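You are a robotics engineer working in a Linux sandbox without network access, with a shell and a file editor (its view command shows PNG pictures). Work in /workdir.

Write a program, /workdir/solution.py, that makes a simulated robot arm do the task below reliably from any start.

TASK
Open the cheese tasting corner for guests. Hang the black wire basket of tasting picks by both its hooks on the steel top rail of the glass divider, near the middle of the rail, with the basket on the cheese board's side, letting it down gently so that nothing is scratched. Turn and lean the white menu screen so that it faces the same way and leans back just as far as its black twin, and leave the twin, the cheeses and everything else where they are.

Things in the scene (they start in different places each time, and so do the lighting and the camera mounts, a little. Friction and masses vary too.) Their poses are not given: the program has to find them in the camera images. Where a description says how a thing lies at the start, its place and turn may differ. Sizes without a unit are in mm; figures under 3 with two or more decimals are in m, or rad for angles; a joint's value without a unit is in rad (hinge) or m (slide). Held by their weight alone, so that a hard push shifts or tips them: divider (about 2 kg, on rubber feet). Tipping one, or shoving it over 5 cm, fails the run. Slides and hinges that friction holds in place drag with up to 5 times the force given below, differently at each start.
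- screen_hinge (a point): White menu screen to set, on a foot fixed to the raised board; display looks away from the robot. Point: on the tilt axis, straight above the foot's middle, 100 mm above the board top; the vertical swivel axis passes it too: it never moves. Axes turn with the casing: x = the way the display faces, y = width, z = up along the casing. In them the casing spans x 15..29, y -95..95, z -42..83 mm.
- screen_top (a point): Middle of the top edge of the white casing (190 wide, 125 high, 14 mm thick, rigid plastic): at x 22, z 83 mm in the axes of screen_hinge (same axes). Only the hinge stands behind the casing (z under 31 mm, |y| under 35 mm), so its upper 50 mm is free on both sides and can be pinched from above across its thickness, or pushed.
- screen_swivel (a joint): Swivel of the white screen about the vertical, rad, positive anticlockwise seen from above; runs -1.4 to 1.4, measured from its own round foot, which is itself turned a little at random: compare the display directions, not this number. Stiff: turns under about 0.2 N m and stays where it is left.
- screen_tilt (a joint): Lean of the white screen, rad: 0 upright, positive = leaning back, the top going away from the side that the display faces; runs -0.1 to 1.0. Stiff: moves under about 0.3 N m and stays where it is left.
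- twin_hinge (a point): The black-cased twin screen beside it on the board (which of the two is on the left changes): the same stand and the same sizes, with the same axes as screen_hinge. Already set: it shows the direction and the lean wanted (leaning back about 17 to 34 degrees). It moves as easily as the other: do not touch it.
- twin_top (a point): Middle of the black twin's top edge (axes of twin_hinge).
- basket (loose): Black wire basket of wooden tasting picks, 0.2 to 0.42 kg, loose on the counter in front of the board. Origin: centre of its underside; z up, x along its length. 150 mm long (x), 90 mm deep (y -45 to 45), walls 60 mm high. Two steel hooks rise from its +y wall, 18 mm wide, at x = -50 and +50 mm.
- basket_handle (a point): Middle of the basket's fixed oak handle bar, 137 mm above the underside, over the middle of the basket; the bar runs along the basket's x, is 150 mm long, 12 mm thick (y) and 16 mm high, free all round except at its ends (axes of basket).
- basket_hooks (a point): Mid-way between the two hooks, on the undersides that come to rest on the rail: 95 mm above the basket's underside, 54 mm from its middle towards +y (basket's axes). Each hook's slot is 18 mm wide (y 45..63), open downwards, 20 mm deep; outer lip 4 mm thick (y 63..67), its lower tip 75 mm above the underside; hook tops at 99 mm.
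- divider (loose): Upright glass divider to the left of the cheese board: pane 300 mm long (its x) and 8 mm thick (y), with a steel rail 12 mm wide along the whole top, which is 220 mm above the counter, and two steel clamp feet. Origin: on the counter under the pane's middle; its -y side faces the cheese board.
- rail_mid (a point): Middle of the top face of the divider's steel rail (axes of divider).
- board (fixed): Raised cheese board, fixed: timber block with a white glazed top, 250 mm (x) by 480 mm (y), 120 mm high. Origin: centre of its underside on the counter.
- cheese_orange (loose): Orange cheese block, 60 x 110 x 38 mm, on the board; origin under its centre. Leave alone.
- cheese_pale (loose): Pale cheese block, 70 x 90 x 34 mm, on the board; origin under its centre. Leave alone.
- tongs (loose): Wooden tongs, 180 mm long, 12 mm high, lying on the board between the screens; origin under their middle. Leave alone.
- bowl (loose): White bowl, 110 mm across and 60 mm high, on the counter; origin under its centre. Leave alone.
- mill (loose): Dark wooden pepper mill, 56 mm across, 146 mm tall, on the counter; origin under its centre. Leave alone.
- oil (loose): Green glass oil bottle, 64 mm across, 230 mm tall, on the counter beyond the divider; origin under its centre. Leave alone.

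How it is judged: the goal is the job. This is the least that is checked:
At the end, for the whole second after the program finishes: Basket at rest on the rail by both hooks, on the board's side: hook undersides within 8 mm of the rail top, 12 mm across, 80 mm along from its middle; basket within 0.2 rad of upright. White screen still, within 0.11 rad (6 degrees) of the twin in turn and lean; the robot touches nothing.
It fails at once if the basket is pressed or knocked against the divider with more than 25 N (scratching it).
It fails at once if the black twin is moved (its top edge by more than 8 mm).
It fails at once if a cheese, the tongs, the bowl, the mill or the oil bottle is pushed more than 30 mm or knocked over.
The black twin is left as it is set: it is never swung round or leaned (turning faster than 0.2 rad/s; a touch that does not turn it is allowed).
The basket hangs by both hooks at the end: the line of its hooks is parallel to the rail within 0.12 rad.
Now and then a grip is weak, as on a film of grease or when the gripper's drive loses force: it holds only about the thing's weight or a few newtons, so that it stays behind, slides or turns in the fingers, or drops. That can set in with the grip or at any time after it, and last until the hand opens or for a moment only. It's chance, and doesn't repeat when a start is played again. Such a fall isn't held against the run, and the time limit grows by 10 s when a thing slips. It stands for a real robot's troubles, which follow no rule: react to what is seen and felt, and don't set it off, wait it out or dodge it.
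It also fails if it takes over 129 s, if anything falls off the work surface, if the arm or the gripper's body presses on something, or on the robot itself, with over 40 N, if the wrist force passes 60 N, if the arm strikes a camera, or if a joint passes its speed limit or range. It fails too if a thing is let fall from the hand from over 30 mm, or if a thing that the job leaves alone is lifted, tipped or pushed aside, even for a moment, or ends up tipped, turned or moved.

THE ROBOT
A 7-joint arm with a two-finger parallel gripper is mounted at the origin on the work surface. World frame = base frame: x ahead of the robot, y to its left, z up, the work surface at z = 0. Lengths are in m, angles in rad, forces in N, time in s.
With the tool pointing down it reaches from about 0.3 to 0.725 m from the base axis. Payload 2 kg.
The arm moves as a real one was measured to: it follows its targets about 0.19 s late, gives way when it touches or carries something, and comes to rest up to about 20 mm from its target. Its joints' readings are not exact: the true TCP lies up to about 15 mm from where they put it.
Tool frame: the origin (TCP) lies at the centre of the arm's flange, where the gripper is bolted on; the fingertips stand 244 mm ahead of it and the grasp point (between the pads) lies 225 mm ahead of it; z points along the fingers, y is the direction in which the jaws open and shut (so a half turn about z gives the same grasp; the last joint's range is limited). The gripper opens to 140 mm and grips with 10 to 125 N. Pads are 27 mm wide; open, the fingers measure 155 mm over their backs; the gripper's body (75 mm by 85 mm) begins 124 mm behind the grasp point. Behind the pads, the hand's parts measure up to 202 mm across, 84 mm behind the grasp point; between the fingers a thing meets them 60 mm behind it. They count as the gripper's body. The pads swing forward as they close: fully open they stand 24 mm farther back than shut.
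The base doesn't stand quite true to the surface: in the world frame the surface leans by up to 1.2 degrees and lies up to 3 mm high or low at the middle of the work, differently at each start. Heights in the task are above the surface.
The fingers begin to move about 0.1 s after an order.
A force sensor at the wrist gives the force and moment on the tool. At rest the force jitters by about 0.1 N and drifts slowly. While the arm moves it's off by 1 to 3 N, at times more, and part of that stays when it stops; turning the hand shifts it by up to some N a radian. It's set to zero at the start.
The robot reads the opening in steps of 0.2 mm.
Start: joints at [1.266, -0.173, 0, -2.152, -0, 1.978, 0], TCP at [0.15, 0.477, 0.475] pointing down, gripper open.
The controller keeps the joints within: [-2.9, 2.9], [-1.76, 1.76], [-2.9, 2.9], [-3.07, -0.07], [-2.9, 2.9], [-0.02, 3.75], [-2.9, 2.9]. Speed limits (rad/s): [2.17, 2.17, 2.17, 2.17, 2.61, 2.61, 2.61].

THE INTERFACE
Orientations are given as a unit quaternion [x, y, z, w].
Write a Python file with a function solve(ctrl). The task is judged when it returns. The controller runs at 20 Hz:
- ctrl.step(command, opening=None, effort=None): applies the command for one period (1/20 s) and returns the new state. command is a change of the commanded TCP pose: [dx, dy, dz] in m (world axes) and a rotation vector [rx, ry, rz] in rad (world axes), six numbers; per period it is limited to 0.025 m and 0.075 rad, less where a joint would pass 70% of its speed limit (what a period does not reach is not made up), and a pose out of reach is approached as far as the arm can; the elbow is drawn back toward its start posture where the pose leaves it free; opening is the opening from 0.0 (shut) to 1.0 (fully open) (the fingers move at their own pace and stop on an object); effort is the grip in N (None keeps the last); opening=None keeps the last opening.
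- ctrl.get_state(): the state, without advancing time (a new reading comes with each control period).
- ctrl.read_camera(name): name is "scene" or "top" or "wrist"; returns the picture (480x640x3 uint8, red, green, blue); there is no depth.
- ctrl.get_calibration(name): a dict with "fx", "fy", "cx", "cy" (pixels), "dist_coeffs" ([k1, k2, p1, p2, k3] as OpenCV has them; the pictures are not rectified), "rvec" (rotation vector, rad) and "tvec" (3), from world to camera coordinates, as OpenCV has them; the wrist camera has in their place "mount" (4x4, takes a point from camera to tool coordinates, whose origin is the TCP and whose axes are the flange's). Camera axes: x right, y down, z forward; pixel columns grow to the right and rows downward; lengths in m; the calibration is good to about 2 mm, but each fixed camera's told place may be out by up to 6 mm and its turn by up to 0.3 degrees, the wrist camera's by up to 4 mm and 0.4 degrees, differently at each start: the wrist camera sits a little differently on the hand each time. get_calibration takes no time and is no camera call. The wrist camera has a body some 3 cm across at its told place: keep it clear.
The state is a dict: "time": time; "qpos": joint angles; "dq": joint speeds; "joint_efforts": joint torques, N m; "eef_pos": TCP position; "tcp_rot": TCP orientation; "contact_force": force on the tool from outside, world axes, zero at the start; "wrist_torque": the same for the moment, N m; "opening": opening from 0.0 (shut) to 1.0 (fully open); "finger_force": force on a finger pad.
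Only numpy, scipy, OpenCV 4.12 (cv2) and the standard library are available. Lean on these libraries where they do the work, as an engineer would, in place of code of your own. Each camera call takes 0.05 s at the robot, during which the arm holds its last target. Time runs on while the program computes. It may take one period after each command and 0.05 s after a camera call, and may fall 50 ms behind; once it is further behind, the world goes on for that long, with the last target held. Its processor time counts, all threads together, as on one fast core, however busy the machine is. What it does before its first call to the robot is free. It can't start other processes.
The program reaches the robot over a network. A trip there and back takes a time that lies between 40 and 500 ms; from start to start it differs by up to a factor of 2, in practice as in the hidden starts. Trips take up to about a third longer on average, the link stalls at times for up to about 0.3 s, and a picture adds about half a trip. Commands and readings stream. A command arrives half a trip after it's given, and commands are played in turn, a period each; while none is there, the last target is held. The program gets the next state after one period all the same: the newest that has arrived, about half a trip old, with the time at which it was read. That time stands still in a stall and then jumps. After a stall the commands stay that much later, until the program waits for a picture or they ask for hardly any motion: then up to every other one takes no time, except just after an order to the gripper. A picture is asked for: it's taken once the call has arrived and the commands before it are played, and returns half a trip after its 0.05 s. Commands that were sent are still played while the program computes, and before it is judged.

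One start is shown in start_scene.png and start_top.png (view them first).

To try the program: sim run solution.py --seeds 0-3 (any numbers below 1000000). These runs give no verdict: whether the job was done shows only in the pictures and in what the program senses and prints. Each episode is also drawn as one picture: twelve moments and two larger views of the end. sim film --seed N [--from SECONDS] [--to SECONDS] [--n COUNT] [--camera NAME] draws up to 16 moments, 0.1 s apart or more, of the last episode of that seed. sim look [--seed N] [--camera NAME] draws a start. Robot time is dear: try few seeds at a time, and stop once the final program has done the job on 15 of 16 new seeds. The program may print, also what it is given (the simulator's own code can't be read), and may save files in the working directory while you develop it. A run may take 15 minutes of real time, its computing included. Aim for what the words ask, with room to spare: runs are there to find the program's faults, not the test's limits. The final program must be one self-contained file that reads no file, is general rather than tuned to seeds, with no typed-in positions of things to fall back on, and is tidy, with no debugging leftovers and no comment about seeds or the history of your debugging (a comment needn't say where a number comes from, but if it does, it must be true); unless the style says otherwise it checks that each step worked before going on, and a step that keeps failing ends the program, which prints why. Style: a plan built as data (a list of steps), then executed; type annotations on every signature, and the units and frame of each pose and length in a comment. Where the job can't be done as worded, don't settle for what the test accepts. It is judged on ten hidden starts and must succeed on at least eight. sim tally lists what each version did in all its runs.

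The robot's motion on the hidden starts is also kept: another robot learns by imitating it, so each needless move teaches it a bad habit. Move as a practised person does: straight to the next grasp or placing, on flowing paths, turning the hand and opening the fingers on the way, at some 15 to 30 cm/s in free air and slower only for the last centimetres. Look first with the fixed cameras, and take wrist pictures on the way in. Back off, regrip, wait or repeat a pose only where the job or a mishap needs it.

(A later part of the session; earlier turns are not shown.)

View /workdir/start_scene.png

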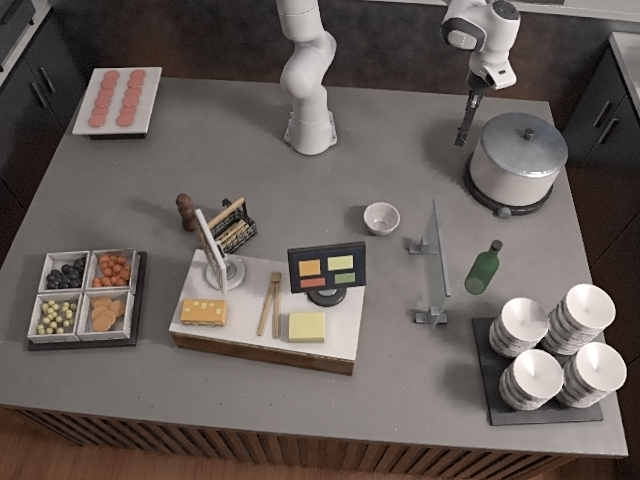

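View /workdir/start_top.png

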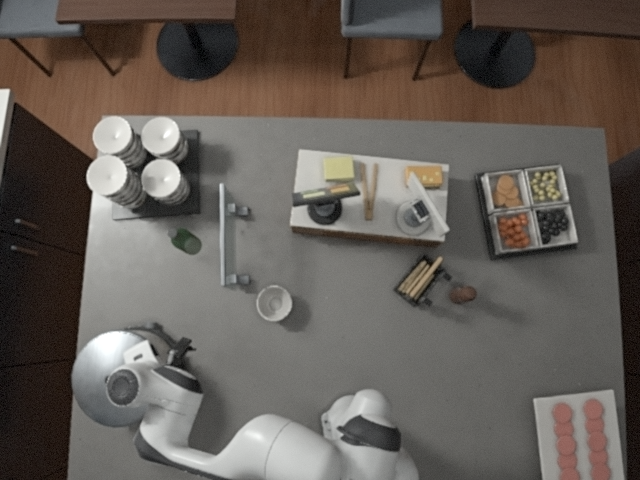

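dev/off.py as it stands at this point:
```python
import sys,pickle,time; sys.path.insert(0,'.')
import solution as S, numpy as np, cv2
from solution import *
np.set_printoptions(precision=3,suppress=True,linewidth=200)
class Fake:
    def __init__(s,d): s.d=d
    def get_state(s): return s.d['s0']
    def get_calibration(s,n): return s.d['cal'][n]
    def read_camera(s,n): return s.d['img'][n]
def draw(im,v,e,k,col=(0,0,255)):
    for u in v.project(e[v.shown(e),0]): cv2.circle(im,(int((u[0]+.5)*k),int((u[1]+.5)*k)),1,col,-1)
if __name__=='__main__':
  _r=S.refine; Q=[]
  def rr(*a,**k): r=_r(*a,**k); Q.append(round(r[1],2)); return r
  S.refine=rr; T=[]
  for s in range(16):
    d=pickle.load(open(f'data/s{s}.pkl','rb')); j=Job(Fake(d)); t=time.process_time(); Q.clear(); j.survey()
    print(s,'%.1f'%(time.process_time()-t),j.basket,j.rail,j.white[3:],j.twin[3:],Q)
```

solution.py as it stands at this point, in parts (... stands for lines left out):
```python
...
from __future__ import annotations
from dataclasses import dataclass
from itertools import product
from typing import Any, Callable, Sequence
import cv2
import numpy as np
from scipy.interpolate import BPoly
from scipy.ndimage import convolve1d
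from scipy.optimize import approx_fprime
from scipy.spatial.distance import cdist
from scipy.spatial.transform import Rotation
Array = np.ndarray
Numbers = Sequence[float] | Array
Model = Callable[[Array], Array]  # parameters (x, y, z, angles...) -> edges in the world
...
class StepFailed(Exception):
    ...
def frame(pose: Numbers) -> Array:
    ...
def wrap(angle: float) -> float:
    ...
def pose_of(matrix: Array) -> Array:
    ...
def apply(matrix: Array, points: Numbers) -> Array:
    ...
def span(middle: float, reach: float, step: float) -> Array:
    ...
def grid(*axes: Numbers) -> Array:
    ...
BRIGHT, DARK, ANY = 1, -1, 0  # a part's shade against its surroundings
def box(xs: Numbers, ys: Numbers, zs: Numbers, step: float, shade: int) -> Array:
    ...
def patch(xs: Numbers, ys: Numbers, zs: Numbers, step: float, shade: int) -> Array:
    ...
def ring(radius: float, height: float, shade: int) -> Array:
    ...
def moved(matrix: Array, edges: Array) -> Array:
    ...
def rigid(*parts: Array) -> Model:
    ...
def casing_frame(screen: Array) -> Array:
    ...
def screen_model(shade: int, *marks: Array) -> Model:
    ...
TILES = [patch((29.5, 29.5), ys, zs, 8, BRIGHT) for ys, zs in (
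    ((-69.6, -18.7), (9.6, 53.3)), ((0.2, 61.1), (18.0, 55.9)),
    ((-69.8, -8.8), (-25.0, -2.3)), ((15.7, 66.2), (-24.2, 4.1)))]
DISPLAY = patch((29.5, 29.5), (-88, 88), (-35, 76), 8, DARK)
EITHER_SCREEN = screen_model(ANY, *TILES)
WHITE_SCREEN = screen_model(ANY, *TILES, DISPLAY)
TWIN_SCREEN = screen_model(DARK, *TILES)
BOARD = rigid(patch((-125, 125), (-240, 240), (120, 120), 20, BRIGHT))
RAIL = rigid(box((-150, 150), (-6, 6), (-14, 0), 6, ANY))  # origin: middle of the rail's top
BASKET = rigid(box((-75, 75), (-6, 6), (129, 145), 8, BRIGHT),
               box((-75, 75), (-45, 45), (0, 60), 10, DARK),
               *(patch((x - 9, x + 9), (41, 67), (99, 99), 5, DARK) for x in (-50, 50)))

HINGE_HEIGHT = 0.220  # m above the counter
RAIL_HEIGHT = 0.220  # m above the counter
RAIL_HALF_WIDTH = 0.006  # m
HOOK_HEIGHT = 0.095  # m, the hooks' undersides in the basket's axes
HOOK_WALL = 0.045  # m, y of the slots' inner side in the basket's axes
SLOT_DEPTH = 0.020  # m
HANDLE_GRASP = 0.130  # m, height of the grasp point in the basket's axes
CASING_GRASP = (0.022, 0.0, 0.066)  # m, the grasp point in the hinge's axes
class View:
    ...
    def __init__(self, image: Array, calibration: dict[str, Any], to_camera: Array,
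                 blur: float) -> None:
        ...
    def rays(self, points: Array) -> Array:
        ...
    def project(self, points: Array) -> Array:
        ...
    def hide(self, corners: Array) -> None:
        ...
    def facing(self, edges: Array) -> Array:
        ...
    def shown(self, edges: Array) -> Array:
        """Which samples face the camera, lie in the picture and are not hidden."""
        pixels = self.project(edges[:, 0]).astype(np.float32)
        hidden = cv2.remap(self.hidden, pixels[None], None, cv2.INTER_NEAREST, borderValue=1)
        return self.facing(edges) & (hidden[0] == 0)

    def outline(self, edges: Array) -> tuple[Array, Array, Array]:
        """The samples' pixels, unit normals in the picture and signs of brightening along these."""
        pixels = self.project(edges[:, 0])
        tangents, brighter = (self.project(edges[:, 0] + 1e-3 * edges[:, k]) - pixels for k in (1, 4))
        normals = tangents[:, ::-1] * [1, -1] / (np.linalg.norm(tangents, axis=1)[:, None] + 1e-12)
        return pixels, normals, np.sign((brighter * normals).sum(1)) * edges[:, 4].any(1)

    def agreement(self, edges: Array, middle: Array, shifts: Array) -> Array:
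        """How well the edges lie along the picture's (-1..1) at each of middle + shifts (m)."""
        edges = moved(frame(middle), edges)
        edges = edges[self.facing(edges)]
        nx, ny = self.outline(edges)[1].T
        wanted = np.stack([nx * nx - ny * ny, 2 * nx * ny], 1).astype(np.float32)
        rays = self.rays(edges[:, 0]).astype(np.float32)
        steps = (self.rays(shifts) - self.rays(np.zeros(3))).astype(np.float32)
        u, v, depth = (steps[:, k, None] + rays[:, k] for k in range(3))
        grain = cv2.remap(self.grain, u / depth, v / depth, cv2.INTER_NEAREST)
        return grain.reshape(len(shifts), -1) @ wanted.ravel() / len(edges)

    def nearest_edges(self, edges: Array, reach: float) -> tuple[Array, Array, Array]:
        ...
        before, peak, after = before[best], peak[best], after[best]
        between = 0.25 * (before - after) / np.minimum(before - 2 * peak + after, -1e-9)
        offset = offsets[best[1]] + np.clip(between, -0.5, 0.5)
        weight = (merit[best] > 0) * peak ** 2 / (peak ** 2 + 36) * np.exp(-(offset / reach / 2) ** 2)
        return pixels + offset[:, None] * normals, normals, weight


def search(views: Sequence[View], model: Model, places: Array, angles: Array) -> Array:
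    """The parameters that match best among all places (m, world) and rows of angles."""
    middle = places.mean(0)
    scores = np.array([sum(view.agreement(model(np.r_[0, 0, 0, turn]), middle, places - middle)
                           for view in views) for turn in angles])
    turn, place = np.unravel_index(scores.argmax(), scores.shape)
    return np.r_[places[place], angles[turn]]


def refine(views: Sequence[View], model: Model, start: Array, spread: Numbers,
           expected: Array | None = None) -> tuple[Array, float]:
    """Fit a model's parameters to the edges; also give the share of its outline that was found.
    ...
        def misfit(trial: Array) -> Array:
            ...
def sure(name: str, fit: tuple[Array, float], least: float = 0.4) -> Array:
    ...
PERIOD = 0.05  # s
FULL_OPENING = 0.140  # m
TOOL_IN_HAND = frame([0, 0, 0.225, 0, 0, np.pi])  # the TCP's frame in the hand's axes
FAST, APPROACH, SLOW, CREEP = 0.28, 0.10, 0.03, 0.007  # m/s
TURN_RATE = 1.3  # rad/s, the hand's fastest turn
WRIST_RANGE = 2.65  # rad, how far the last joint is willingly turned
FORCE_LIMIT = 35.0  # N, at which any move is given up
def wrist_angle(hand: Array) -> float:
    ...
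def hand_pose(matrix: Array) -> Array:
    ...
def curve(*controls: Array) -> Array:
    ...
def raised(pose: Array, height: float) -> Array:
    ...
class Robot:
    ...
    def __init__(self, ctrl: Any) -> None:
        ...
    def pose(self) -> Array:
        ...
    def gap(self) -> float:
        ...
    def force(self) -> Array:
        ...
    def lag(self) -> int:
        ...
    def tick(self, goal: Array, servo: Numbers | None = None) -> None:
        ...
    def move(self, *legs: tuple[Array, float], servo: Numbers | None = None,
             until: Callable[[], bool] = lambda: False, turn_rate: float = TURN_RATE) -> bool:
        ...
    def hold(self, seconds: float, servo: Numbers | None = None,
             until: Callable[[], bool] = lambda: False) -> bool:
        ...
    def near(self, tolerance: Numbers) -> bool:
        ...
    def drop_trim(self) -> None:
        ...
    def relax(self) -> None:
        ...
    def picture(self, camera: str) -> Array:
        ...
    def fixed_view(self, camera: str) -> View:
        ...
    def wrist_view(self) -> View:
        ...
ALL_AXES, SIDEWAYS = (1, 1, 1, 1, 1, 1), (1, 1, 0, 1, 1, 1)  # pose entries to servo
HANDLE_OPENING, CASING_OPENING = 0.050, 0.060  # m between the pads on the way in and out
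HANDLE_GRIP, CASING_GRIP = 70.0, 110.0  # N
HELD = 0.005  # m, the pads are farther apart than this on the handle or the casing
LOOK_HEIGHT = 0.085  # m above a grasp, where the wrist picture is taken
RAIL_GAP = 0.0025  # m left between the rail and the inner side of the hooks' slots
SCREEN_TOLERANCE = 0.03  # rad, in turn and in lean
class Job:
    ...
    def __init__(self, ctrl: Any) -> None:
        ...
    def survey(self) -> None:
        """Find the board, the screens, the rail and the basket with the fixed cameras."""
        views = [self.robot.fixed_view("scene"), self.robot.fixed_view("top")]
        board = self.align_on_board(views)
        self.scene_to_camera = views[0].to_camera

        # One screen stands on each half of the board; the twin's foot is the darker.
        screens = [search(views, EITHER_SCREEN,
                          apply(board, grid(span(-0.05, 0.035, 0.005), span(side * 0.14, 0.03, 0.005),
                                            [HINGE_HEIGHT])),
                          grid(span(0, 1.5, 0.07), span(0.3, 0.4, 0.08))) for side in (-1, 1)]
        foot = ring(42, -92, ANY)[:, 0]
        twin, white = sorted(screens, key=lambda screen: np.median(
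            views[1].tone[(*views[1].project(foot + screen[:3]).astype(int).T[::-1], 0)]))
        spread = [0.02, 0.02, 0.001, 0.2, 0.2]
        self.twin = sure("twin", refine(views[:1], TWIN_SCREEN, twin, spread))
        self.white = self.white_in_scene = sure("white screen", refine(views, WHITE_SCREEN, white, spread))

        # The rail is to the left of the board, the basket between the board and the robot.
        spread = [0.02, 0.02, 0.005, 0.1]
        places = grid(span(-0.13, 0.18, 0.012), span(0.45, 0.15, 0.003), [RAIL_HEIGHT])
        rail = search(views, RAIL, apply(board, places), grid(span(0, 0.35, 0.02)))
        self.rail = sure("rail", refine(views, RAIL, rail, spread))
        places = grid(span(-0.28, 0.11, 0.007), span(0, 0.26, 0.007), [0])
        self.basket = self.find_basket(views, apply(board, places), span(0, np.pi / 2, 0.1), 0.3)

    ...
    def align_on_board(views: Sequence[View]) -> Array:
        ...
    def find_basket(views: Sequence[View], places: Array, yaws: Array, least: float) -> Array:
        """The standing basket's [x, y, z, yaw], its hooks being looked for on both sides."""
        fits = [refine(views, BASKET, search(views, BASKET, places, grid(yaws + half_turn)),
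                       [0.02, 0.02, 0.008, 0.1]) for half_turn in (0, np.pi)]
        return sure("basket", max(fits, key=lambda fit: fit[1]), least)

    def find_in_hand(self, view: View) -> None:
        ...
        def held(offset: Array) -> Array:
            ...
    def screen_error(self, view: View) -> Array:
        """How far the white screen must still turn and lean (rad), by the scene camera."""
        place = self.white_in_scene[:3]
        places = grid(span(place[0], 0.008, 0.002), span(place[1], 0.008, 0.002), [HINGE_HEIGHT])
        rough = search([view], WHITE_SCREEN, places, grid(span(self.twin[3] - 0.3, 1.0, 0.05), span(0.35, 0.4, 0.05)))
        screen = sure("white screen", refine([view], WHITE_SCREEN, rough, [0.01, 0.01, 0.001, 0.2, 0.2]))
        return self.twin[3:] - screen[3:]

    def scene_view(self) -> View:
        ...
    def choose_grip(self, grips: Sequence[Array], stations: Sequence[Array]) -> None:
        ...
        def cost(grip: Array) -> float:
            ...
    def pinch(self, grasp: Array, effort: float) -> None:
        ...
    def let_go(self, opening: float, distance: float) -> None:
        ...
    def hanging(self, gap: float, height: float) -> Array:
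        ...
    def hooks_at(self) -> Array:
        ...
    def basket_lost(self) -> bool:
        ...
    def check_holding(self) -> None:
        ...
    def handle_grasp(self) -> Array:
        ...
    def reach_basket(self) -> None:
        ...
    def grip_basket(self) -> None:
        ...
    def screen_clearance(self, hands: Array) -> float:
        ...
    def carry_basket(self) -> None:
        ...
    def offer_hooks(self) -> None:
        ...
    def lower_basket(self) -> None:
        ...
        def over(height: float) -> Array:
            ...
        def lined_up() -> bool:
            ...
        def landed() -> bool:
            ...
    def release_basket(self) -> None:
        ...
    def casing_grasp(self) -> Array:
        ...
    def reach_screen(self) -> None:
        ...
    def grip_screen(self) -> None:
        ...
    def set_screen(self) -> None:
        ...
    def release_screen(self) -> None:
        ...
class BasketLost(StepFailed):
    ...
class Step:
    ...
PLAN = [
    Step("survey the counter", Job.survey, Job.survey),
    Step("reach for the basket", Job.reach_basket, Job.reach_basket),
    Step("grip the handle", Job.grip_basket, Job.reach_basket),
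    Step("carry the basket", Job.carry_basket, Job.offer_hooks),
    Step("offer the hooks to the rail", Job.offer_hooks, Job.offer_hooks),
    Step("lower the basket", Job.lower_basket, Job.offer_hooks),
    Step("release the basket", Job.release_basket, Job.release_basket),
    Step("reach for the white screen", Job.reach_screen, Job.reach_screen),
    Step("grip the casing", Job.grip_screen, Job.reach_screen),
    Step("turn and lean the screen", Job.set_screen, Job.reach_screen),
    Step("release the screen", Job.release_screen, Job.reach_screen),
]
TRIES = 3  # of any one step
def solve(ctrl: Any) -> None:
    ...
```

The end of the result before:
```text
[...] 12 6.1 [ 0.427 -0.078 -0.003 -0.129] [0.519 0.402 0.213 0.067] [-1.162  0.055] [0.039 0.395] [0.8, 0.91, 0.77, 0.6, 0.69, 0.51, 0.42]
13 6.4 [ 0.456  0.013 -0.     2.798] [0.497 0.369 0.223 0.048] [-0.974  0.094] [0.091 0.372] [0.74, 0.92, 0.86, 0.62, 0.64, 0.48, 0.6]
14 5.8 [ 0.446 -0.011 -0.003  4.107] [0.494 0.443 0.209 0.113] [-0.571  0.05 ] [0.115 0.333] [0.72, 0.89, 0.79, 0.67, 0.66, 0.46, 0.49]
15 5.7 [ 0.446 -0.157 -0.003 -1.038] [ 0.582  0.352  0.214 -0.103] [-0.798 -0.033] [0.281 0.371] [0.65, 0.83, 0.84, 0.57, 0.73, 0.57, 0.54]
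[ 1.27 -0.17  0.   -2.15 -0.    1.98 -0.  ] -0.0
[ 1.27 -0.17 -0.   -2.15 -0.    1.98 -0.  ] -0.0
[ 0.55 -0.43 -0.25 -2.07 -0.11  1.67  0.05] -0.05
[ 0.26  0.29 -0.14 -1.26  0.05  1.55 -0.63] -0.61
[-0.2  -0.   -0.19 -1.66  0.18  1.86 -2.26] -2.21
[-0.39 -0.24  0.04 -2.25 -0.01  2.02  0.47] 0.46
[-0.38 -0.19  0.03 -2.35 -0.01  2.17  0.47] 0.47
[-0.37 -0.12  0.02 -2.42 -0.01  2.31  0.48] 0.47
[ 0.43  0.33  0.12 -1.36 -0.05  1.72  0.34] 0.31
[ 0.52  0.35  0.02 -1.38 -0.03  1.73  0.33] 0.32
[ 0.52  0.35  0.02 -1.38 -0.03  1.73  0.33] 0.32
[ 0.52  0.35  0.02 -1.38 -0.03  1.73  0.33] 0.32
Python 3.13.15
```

```bash
cd /workdir; cat > dev/prof.py <<'E'
import sys; sys.path.insert(0,'dev')
from off import *
import cProfile,pstats
_s=S.search
def ss(v,m,p,a): t=time.process_time(); r=_s(v,m,p,a); print(len(v),len(p),len(a),len(m(r)),'%.2f'%(time.process_time()-t)); return r
S.search=ss
j=Job(Fake(pickle.load(open('data/s1.pkl','rb')))); cProfile.run('j.survey()','/tmp/p'); pstats.Stats('/tmp/p').sort_stats('tottime').print_stats(10)
E
OMP_NUM_THREADS=1 python3 dev/prof.py
```

```text
2 4539 17 74 0.33
1 289 9 74 0.01
1 289 9 74 0.02
2 195 495 304 2.26
2 195 495 304 1.90
2 3131 37 220 0.65
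2 2541 33 252 0.61
2 2541 33 252 0.56
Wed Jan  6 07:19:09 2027    /tmp/p

         455429 function calls in 6.790 seconds

   Ordered by: internal time
   List reduced from 218 to 10 due to restriction <10>

   ncalls  tottime  percall  cumtime  percall filename:lineno(function)
     2546    1.461    0.001    1.461    0.001 {remap}
     8952    0.986    0.000    0.986    0.000 /workdir/solution.py:226(<genexpr>)
     2238    0.889    0.000    5.212    0.002 /workdir/solution.py:218(agreement)
     6940    0.547    0.000    0.735    0.000 /workdir/solution.py:38(frame)
     6935    0.396    0.000    0.426    0.000 /workdir/solution.py:112(moved)
    14225    0.263    0.000    0.268    0.000 /workdir/solution.py:56(apply)
    14687    0.229    0.000    0.229    0.000 {method 'reduce' of 'numpy.ufunc' objects}
     2315    0.204    0.000    0.717    0.000 /workdir/solution.py:198(facing)
     2315    0.132    0.000    0.594    0.000 /workdir/solution.py:211(outline)
```

```bash
cd /workdir; python3 - <<'E'
s=open('solution.py').read()
def rep(a,b):
    global s
    assert s.count(a)==1,(s.count(a),a); s=s.replace(a,b)
rep('''def search(views: Sequence[View], model: Model, places: Array, angles: Array) -> Array:
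    """The parameters that match best among all places (m, world) and rows of angles."""
    middle = places.mean(0)
    scores = np.array([sum(view.agreement(model(np.r_[0, 0, 0, turn]), middle, places - middle)
                           for view in views) for turn in angles])
    turn, place = np.unravel_index(scores.argmax(), scores.shape)
''','''def search(views: Sequence[View], model: Model, places: Array, angles: Array, thin: int = 1) -> Array:
    """The parameters that match best among all places (m, world) and rows of angles.

    Only every `thin`-th sample of the model is used.
    """
    middle, scores = places.mean(0), []
    for turn in angles:
        edges = model(np.r_[middle, turn])[::thin]
        scores.append(sum(view.agreement(edges, places - middle) for view in views))
    turn, place = np.unravel_index(np.argmax(scores), np.shape(scores))
''')
rep('''    def agreement(self, edges: Array, middle: Array, shifts: Array) -> Array:
        """How well the edges lie along the picture's (-1..1) at each of middle + shifts (m)."""
        edges = moved(frame(middle), edges)
''','''    def brightness(self, points: Array) -> Array:
        """The brightness (0..255) at world points (m); NaN where they cannot be seen."""
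        pixels = self.project(points).astype(np.float32)[None]
        hidden = cv2.remap(self.hidden, pixels, None, cv2.INTER_NEAREST, borderValue=1)[0]
        return np.where(hidden, np.nan, cv2.remap(self.tone, pixels, None, cv2.INTER_LINEAR)[0, :, 0])

    def agreement(self, edges: Array, shifts: Array) -> Array:
        """How well the edges lie along the picture's (-1..1) when moved by each shift (m, world)."""
''')
rep('''        pixels = self.project(edges[:, 0]).astype(np.float32)
        hidden = cv2.remap(self.hidden, pixels[None], None, cv2.INTER_NEAREST, borderValue=1)
        return self.facing(edges) & (hidden[0] == 0)
''','''        return self.facing(edges) & np.isfinite(self.brightness(edges[:, 0]))
''')
rep('''                          grid(span(0, 1.5, 0.07), span(0.3, 0.4, 0.08))) for side in (-1, 1)]
        foot = ring(42, -92, ANY)[:, 0]
        twin, white = sorted(screens, key=lambda screen: np.median(
            views[1].tone[(*views[1].project(foot + screen[:3]).astype(int).T[::-1], 0)]))
        spread = [0.02, 0.02, 0.001, 0.2, 0.2]
        self.twin = sure("twin", refine(views[:1], TWIN_SCREEN, twin, spread))
        self.white = self.white_in_scene = sure("white screen", refine(views, WHITE_SCREEN, white, spread))
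''','''                          grid(span(0, 1.4, 0.1), span(0.25, 0.3, 0.15)), thin=2) for side in (-1, 1)]
        foot = ring(42, -92, ANY)[:, 0]
        twin, white = sorted(screens, key=lambda screen: np.median(views[1].brightness(foot + screen[:3])))
        self.twin = sure("twin", self.fit_screen(views[:1], TWIN_SCREEN, twin))
        self.white = sure("white screen", self.fit_screen(views, WHITE_SCREEN, white))
        self.white_in_scene = self.white.copy()
''')
rep('''        rail = search(views, RAIL, apply(board, places), grid(span(0, 0.35, 0.02)))
''','''        rail = search(views, RAIL, apply(board, places), grid(span(0, 0.3, 0.02)), thin=2)
''')
rep("span(0, np.pi / 2, 0.1), 0.3)","span(0, np.pi / 2, 0.1), 0.3)")
rep('''        """The standing basket's [x, y, z, yaw], its hooks being looked for on both sides."""
        fits = [refine(views, BASKET, search(views, BASKET, places, grid(yaws + half_turn)),
                       [0.02, 0.02, 0.008, 0.1]) for half_turn in (0, np.pi)]
        return sure("basket", max(fits, key=lambda fit: fit[1]), least)
''','''        """The standing basket's [x, y, z, yaw]; the last view tells on which side its hooks are."""
        spread = [0.02, 0.02, 0.005, 0.1]
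        basket = refine(views, BASKET_BODY, search(views, BASKET_BODY, places, grid(yaws)), spread)[0]
        hooks = grid((-0.054, -0.05, -0.046, 0.046, 0.05, 0.054), (0.052, 0.057, 0.062), [0.099])
        beside = hooks * [1, 1, 1] - np.outer(np.sign(hooks[:, 0]), [0.022, 0, 0])

        def hook_contrast(pose: Array) -> float:
            on, off = (views[-1].brightness(apply(frame(pose), points)) for points in (hooks, beside))
            return float(np.nansum(np.abs(off - on) / (off + on + 1)))

        basket = max((basket, basket + [0, 0, 0, np.pi]), key=hook_contrast)
        return sure("basket", refine(views, BASKET, basket, spread), least)

    @staticmethod
    def fit_screen(views: Sequence[View], model: Model, rough: Array) -> tuple[Array, float]:
        """A screen's [x, y, z, turn, lean] near a rough guess, in the fixed views."""
        x, y, _, turn, lean = rough
        places = grid(span(x, 0.008, 0.002), span(y, 0.008, 0.002), [HINGE_HEIGHT])
        closer = search(views, model, places, grid(span(turn, 0.12, 0.03), span(lean, 0.15, 0.05)))
        return refine(views, model, closer, [0.02, 0.02, 0.001, 0.2, 0.2])
''')
rep("hooks * [1, 1, 1] -","hooks -")
rep('''BASKET = rigid(box((-75, 75), (-6, 6), (129, 145), 8, BRIGHT),
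               box((-75, 75), (-45, 45), (0, 60), 10, DARK),
               *(patch((x - 9, x + 9), (41, 67), (99, 99), 5, DARK) for x in (-50, 50)))
''','''HANDLE = box((-75, 75), (-6, 6), (129, 145), 8, BRIGHT)
WALLS = box((-75, 75), (-45, 45), (0, 60), 12, DARK)
HOOKS = [patch((x - 9, x + 9), (41, 67), (99, 99), 5, DARK) for x in (-50, 50)]
BASKET_BODY = rigid(HANDLE, WALLS)
BASKET = rigid(HANDLE, WALLS, *HOOKS)
''')
rep('''        place = self.white_in_scene[:3]
        places = grid(span(place[0], 0.008, 0.002), span(place[1], 0.008, 0.002), [HINGE_HEIGHT])
        rough = search([view], WHITE_SCREEN, places, grid(span(self.twin[3] - 0.3, 1.0, 0.05), span(0.35, 0.4, 0.05)))
        screen = sure("white screen", refine([view], WHITE_SCREEN, rough, [0.01, 0.01, 0.001, 0.2, 0.2]))
        return self.twin[3:] - screen[3:]
''','''        x, y, _, turn, lean = self.white_in_scene
        places = grid(span(x, 0.008, 0.004), span(y, 0.008, 0.004), [HINGE_HEIGHT])
        on_the_way = [span((start + end) / 2, abs(end - start) / 2 + 0.05, 0.12)
                      for start, end in zip((turn, lean), self.twin[3:])]
        rough = search([view], WHITE_SCREEN, places, grid(*on_the_way), thin=2)
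        return self.twin[3:] - sure("white screen", self.fit_screen([view], WHITE_SCREEN, rough))[3:]
''')
open('solution.py','w').write(s)
E
sed 's/^        basket = max((basket, basket/        print(round(hook_contrast(basket),2),round(hook_contrast(basket+[0,0,0,np.pi]),2),end=" | ")\n&/' solution.py > /tmp/solution.py; sed "s#sys.path.insert(0,'.')#sys.path.insert(0,'/tmp')#" dev/off.py > /tmp/off.py; OMP_NUM_THREADS=1 python3 /tmp/off.py
```

```text
0.05 5.79 | 0 2.3 [0.427 0.04  0.003 3.166] [ 0.55   0.388  0.221 -0.096] [-1.115  0.069] [-0.232  0.485] [0.77, 0.93, 0.78, 0.69, 0.71, 0.72, 0.68]
1.44 0.66 | 1 2.5 [ 0.444  0.046  0.009 -1.476] [0.59  0.394 0.218 0.034] [-0.623 -0.013] [0.185 0.283] [0.62, 0.89, 0.82, 0.72, 0.51, 0.67, 0.54]
0.15 3.82 | 2 2.1 [ 0.484  0.056 -0.     3.357] [0.543 0.403 0.215 0.05 ] [-0.979  0.053] [0.022 0.487] [0.74, 0.91, 0.79, 0.54, 0.6, 0.65, 0.59]
3.94 0.55 | 3 2.2 [ 0.452 -0.16  -0.007 -1.008] [0.574 0.424 0.219 0.035] [-0.834  0.1  ] [0.342 0.352] [0.74, 0.89, 0.78, 0.6, 0.66, 0.75, 0.64]
0.34 3.96 | 4 2.3 [ 0.44  -0.021  0.008  3.475] [0.501 0.394 0.231 0.104] [-0.823  0.121] [-0.031  0.504] [0.76, 0.89, 0.81, 0.65, 0.6, 0.64, 0.65]
0.52 4.86 | 5 2.1 [ 0.392 -0.182  0.001  2.539] [ 0.48   0.295  0.213 -0.006] [-0.717  0.087] [0.187 0.36 ] [0.72, 0.84, 0.87, 0.7, 0.64, 0.71, 0.69]
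0.22 2.48 | 6 2.4 [ 0.451 -0.17   0.002  2.57 ] [ 0.539  0.422  0.219 -0.024] [-0.612  0.07 ] [0.305 0.267] [0.77, 0.9, 0.78, 0.7, 0.69, 0.69, 0.65]
3.67 0.7 | 7 2.1 [ 0.449 -0.103 -0.001 -0.832] [ 0.546  0.324  0.216 -0.11 ] [-0.82   0.035] [0.042 0.507] [0.76, 0.91, 0.78, 0.6, 0.66, 0.7, 0.62]
3.52 0.74 | 8 2.7 [ 0.481 -0.23   0.001 -0.855] [ 0.574  0.38   0.224 -0.095] [-0.93   0.094] [0.093 0.311] [0.73, 0.91, 0.81, 0.7, 0.76, 0.73, 0.65]
0.59 1.73 | 9 2.8 [ 0.48  -0.075  0.008  4.043] [ 0.528  0.446  0.219 -0.01 ] [-0.508  0.094] [0.222 0.326] [0.73, 0.88, 0.87, 0.62, 0.62, 0.66, 0.55]
2.96 1.03 | 10 3.1 [ 0.431 -0.114  0.012 -1.32 ] [0.526 0.378 0.224 0.086] [-0.697  0.077] [0.212 0.286] [0.73, 0.87, 0.78, 0.55, 0.56, 0.58, 0.56]
3.04 0.68 | 11 2.8 [ 0.427 -0.17  -0.003 -0.174] [ 0.514  0.42   0.227 -0.1  ] [-1.088  0.015] [0.161 0.429] [0.8, 0.91, 0.86, 0.7, 0.73, 0.64, 0.59]
1.94 0.24 | 12 2.8 [ 0.427 -0.078 -0.003 -0.129] [0.519 0.402 0.213 0.067] [-1.161  0.053] [0.039 0.393] [0.8, 0.91, 0.77, 0.59, 0.69, 0.56, 0.52]
1.22 2.72 | 13 3.0 [ 0.456  0.013 -0.     2.797] [0.497 0.369 0.223 0.048] [-0.979  0.086] [0.091 0.372] [0.74, 0.92, 0.86, 0.61, 0.64, 0.64, 0.6]
0.21 1.59 | 14 2.2 [ 0.446 -0.011 -0.004  4.107] [0.494 0.443 0.209 0.113] [-0.571  0.049] [0.115 0.332] [0.72, 0.89, 0.79, 0.67, 0.66, 0.6, 0.5]
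0.43 0.48 | 15 1.5 [ 0.446 -0.156 -0.004  2.111] [ 0.582  0.352  0.214 -0.103] [-0.722 -0.024] [0.281 0.371] [0.65, 0.83, 0.84, 0.63, 0.73, 0.71, 0.53]
```

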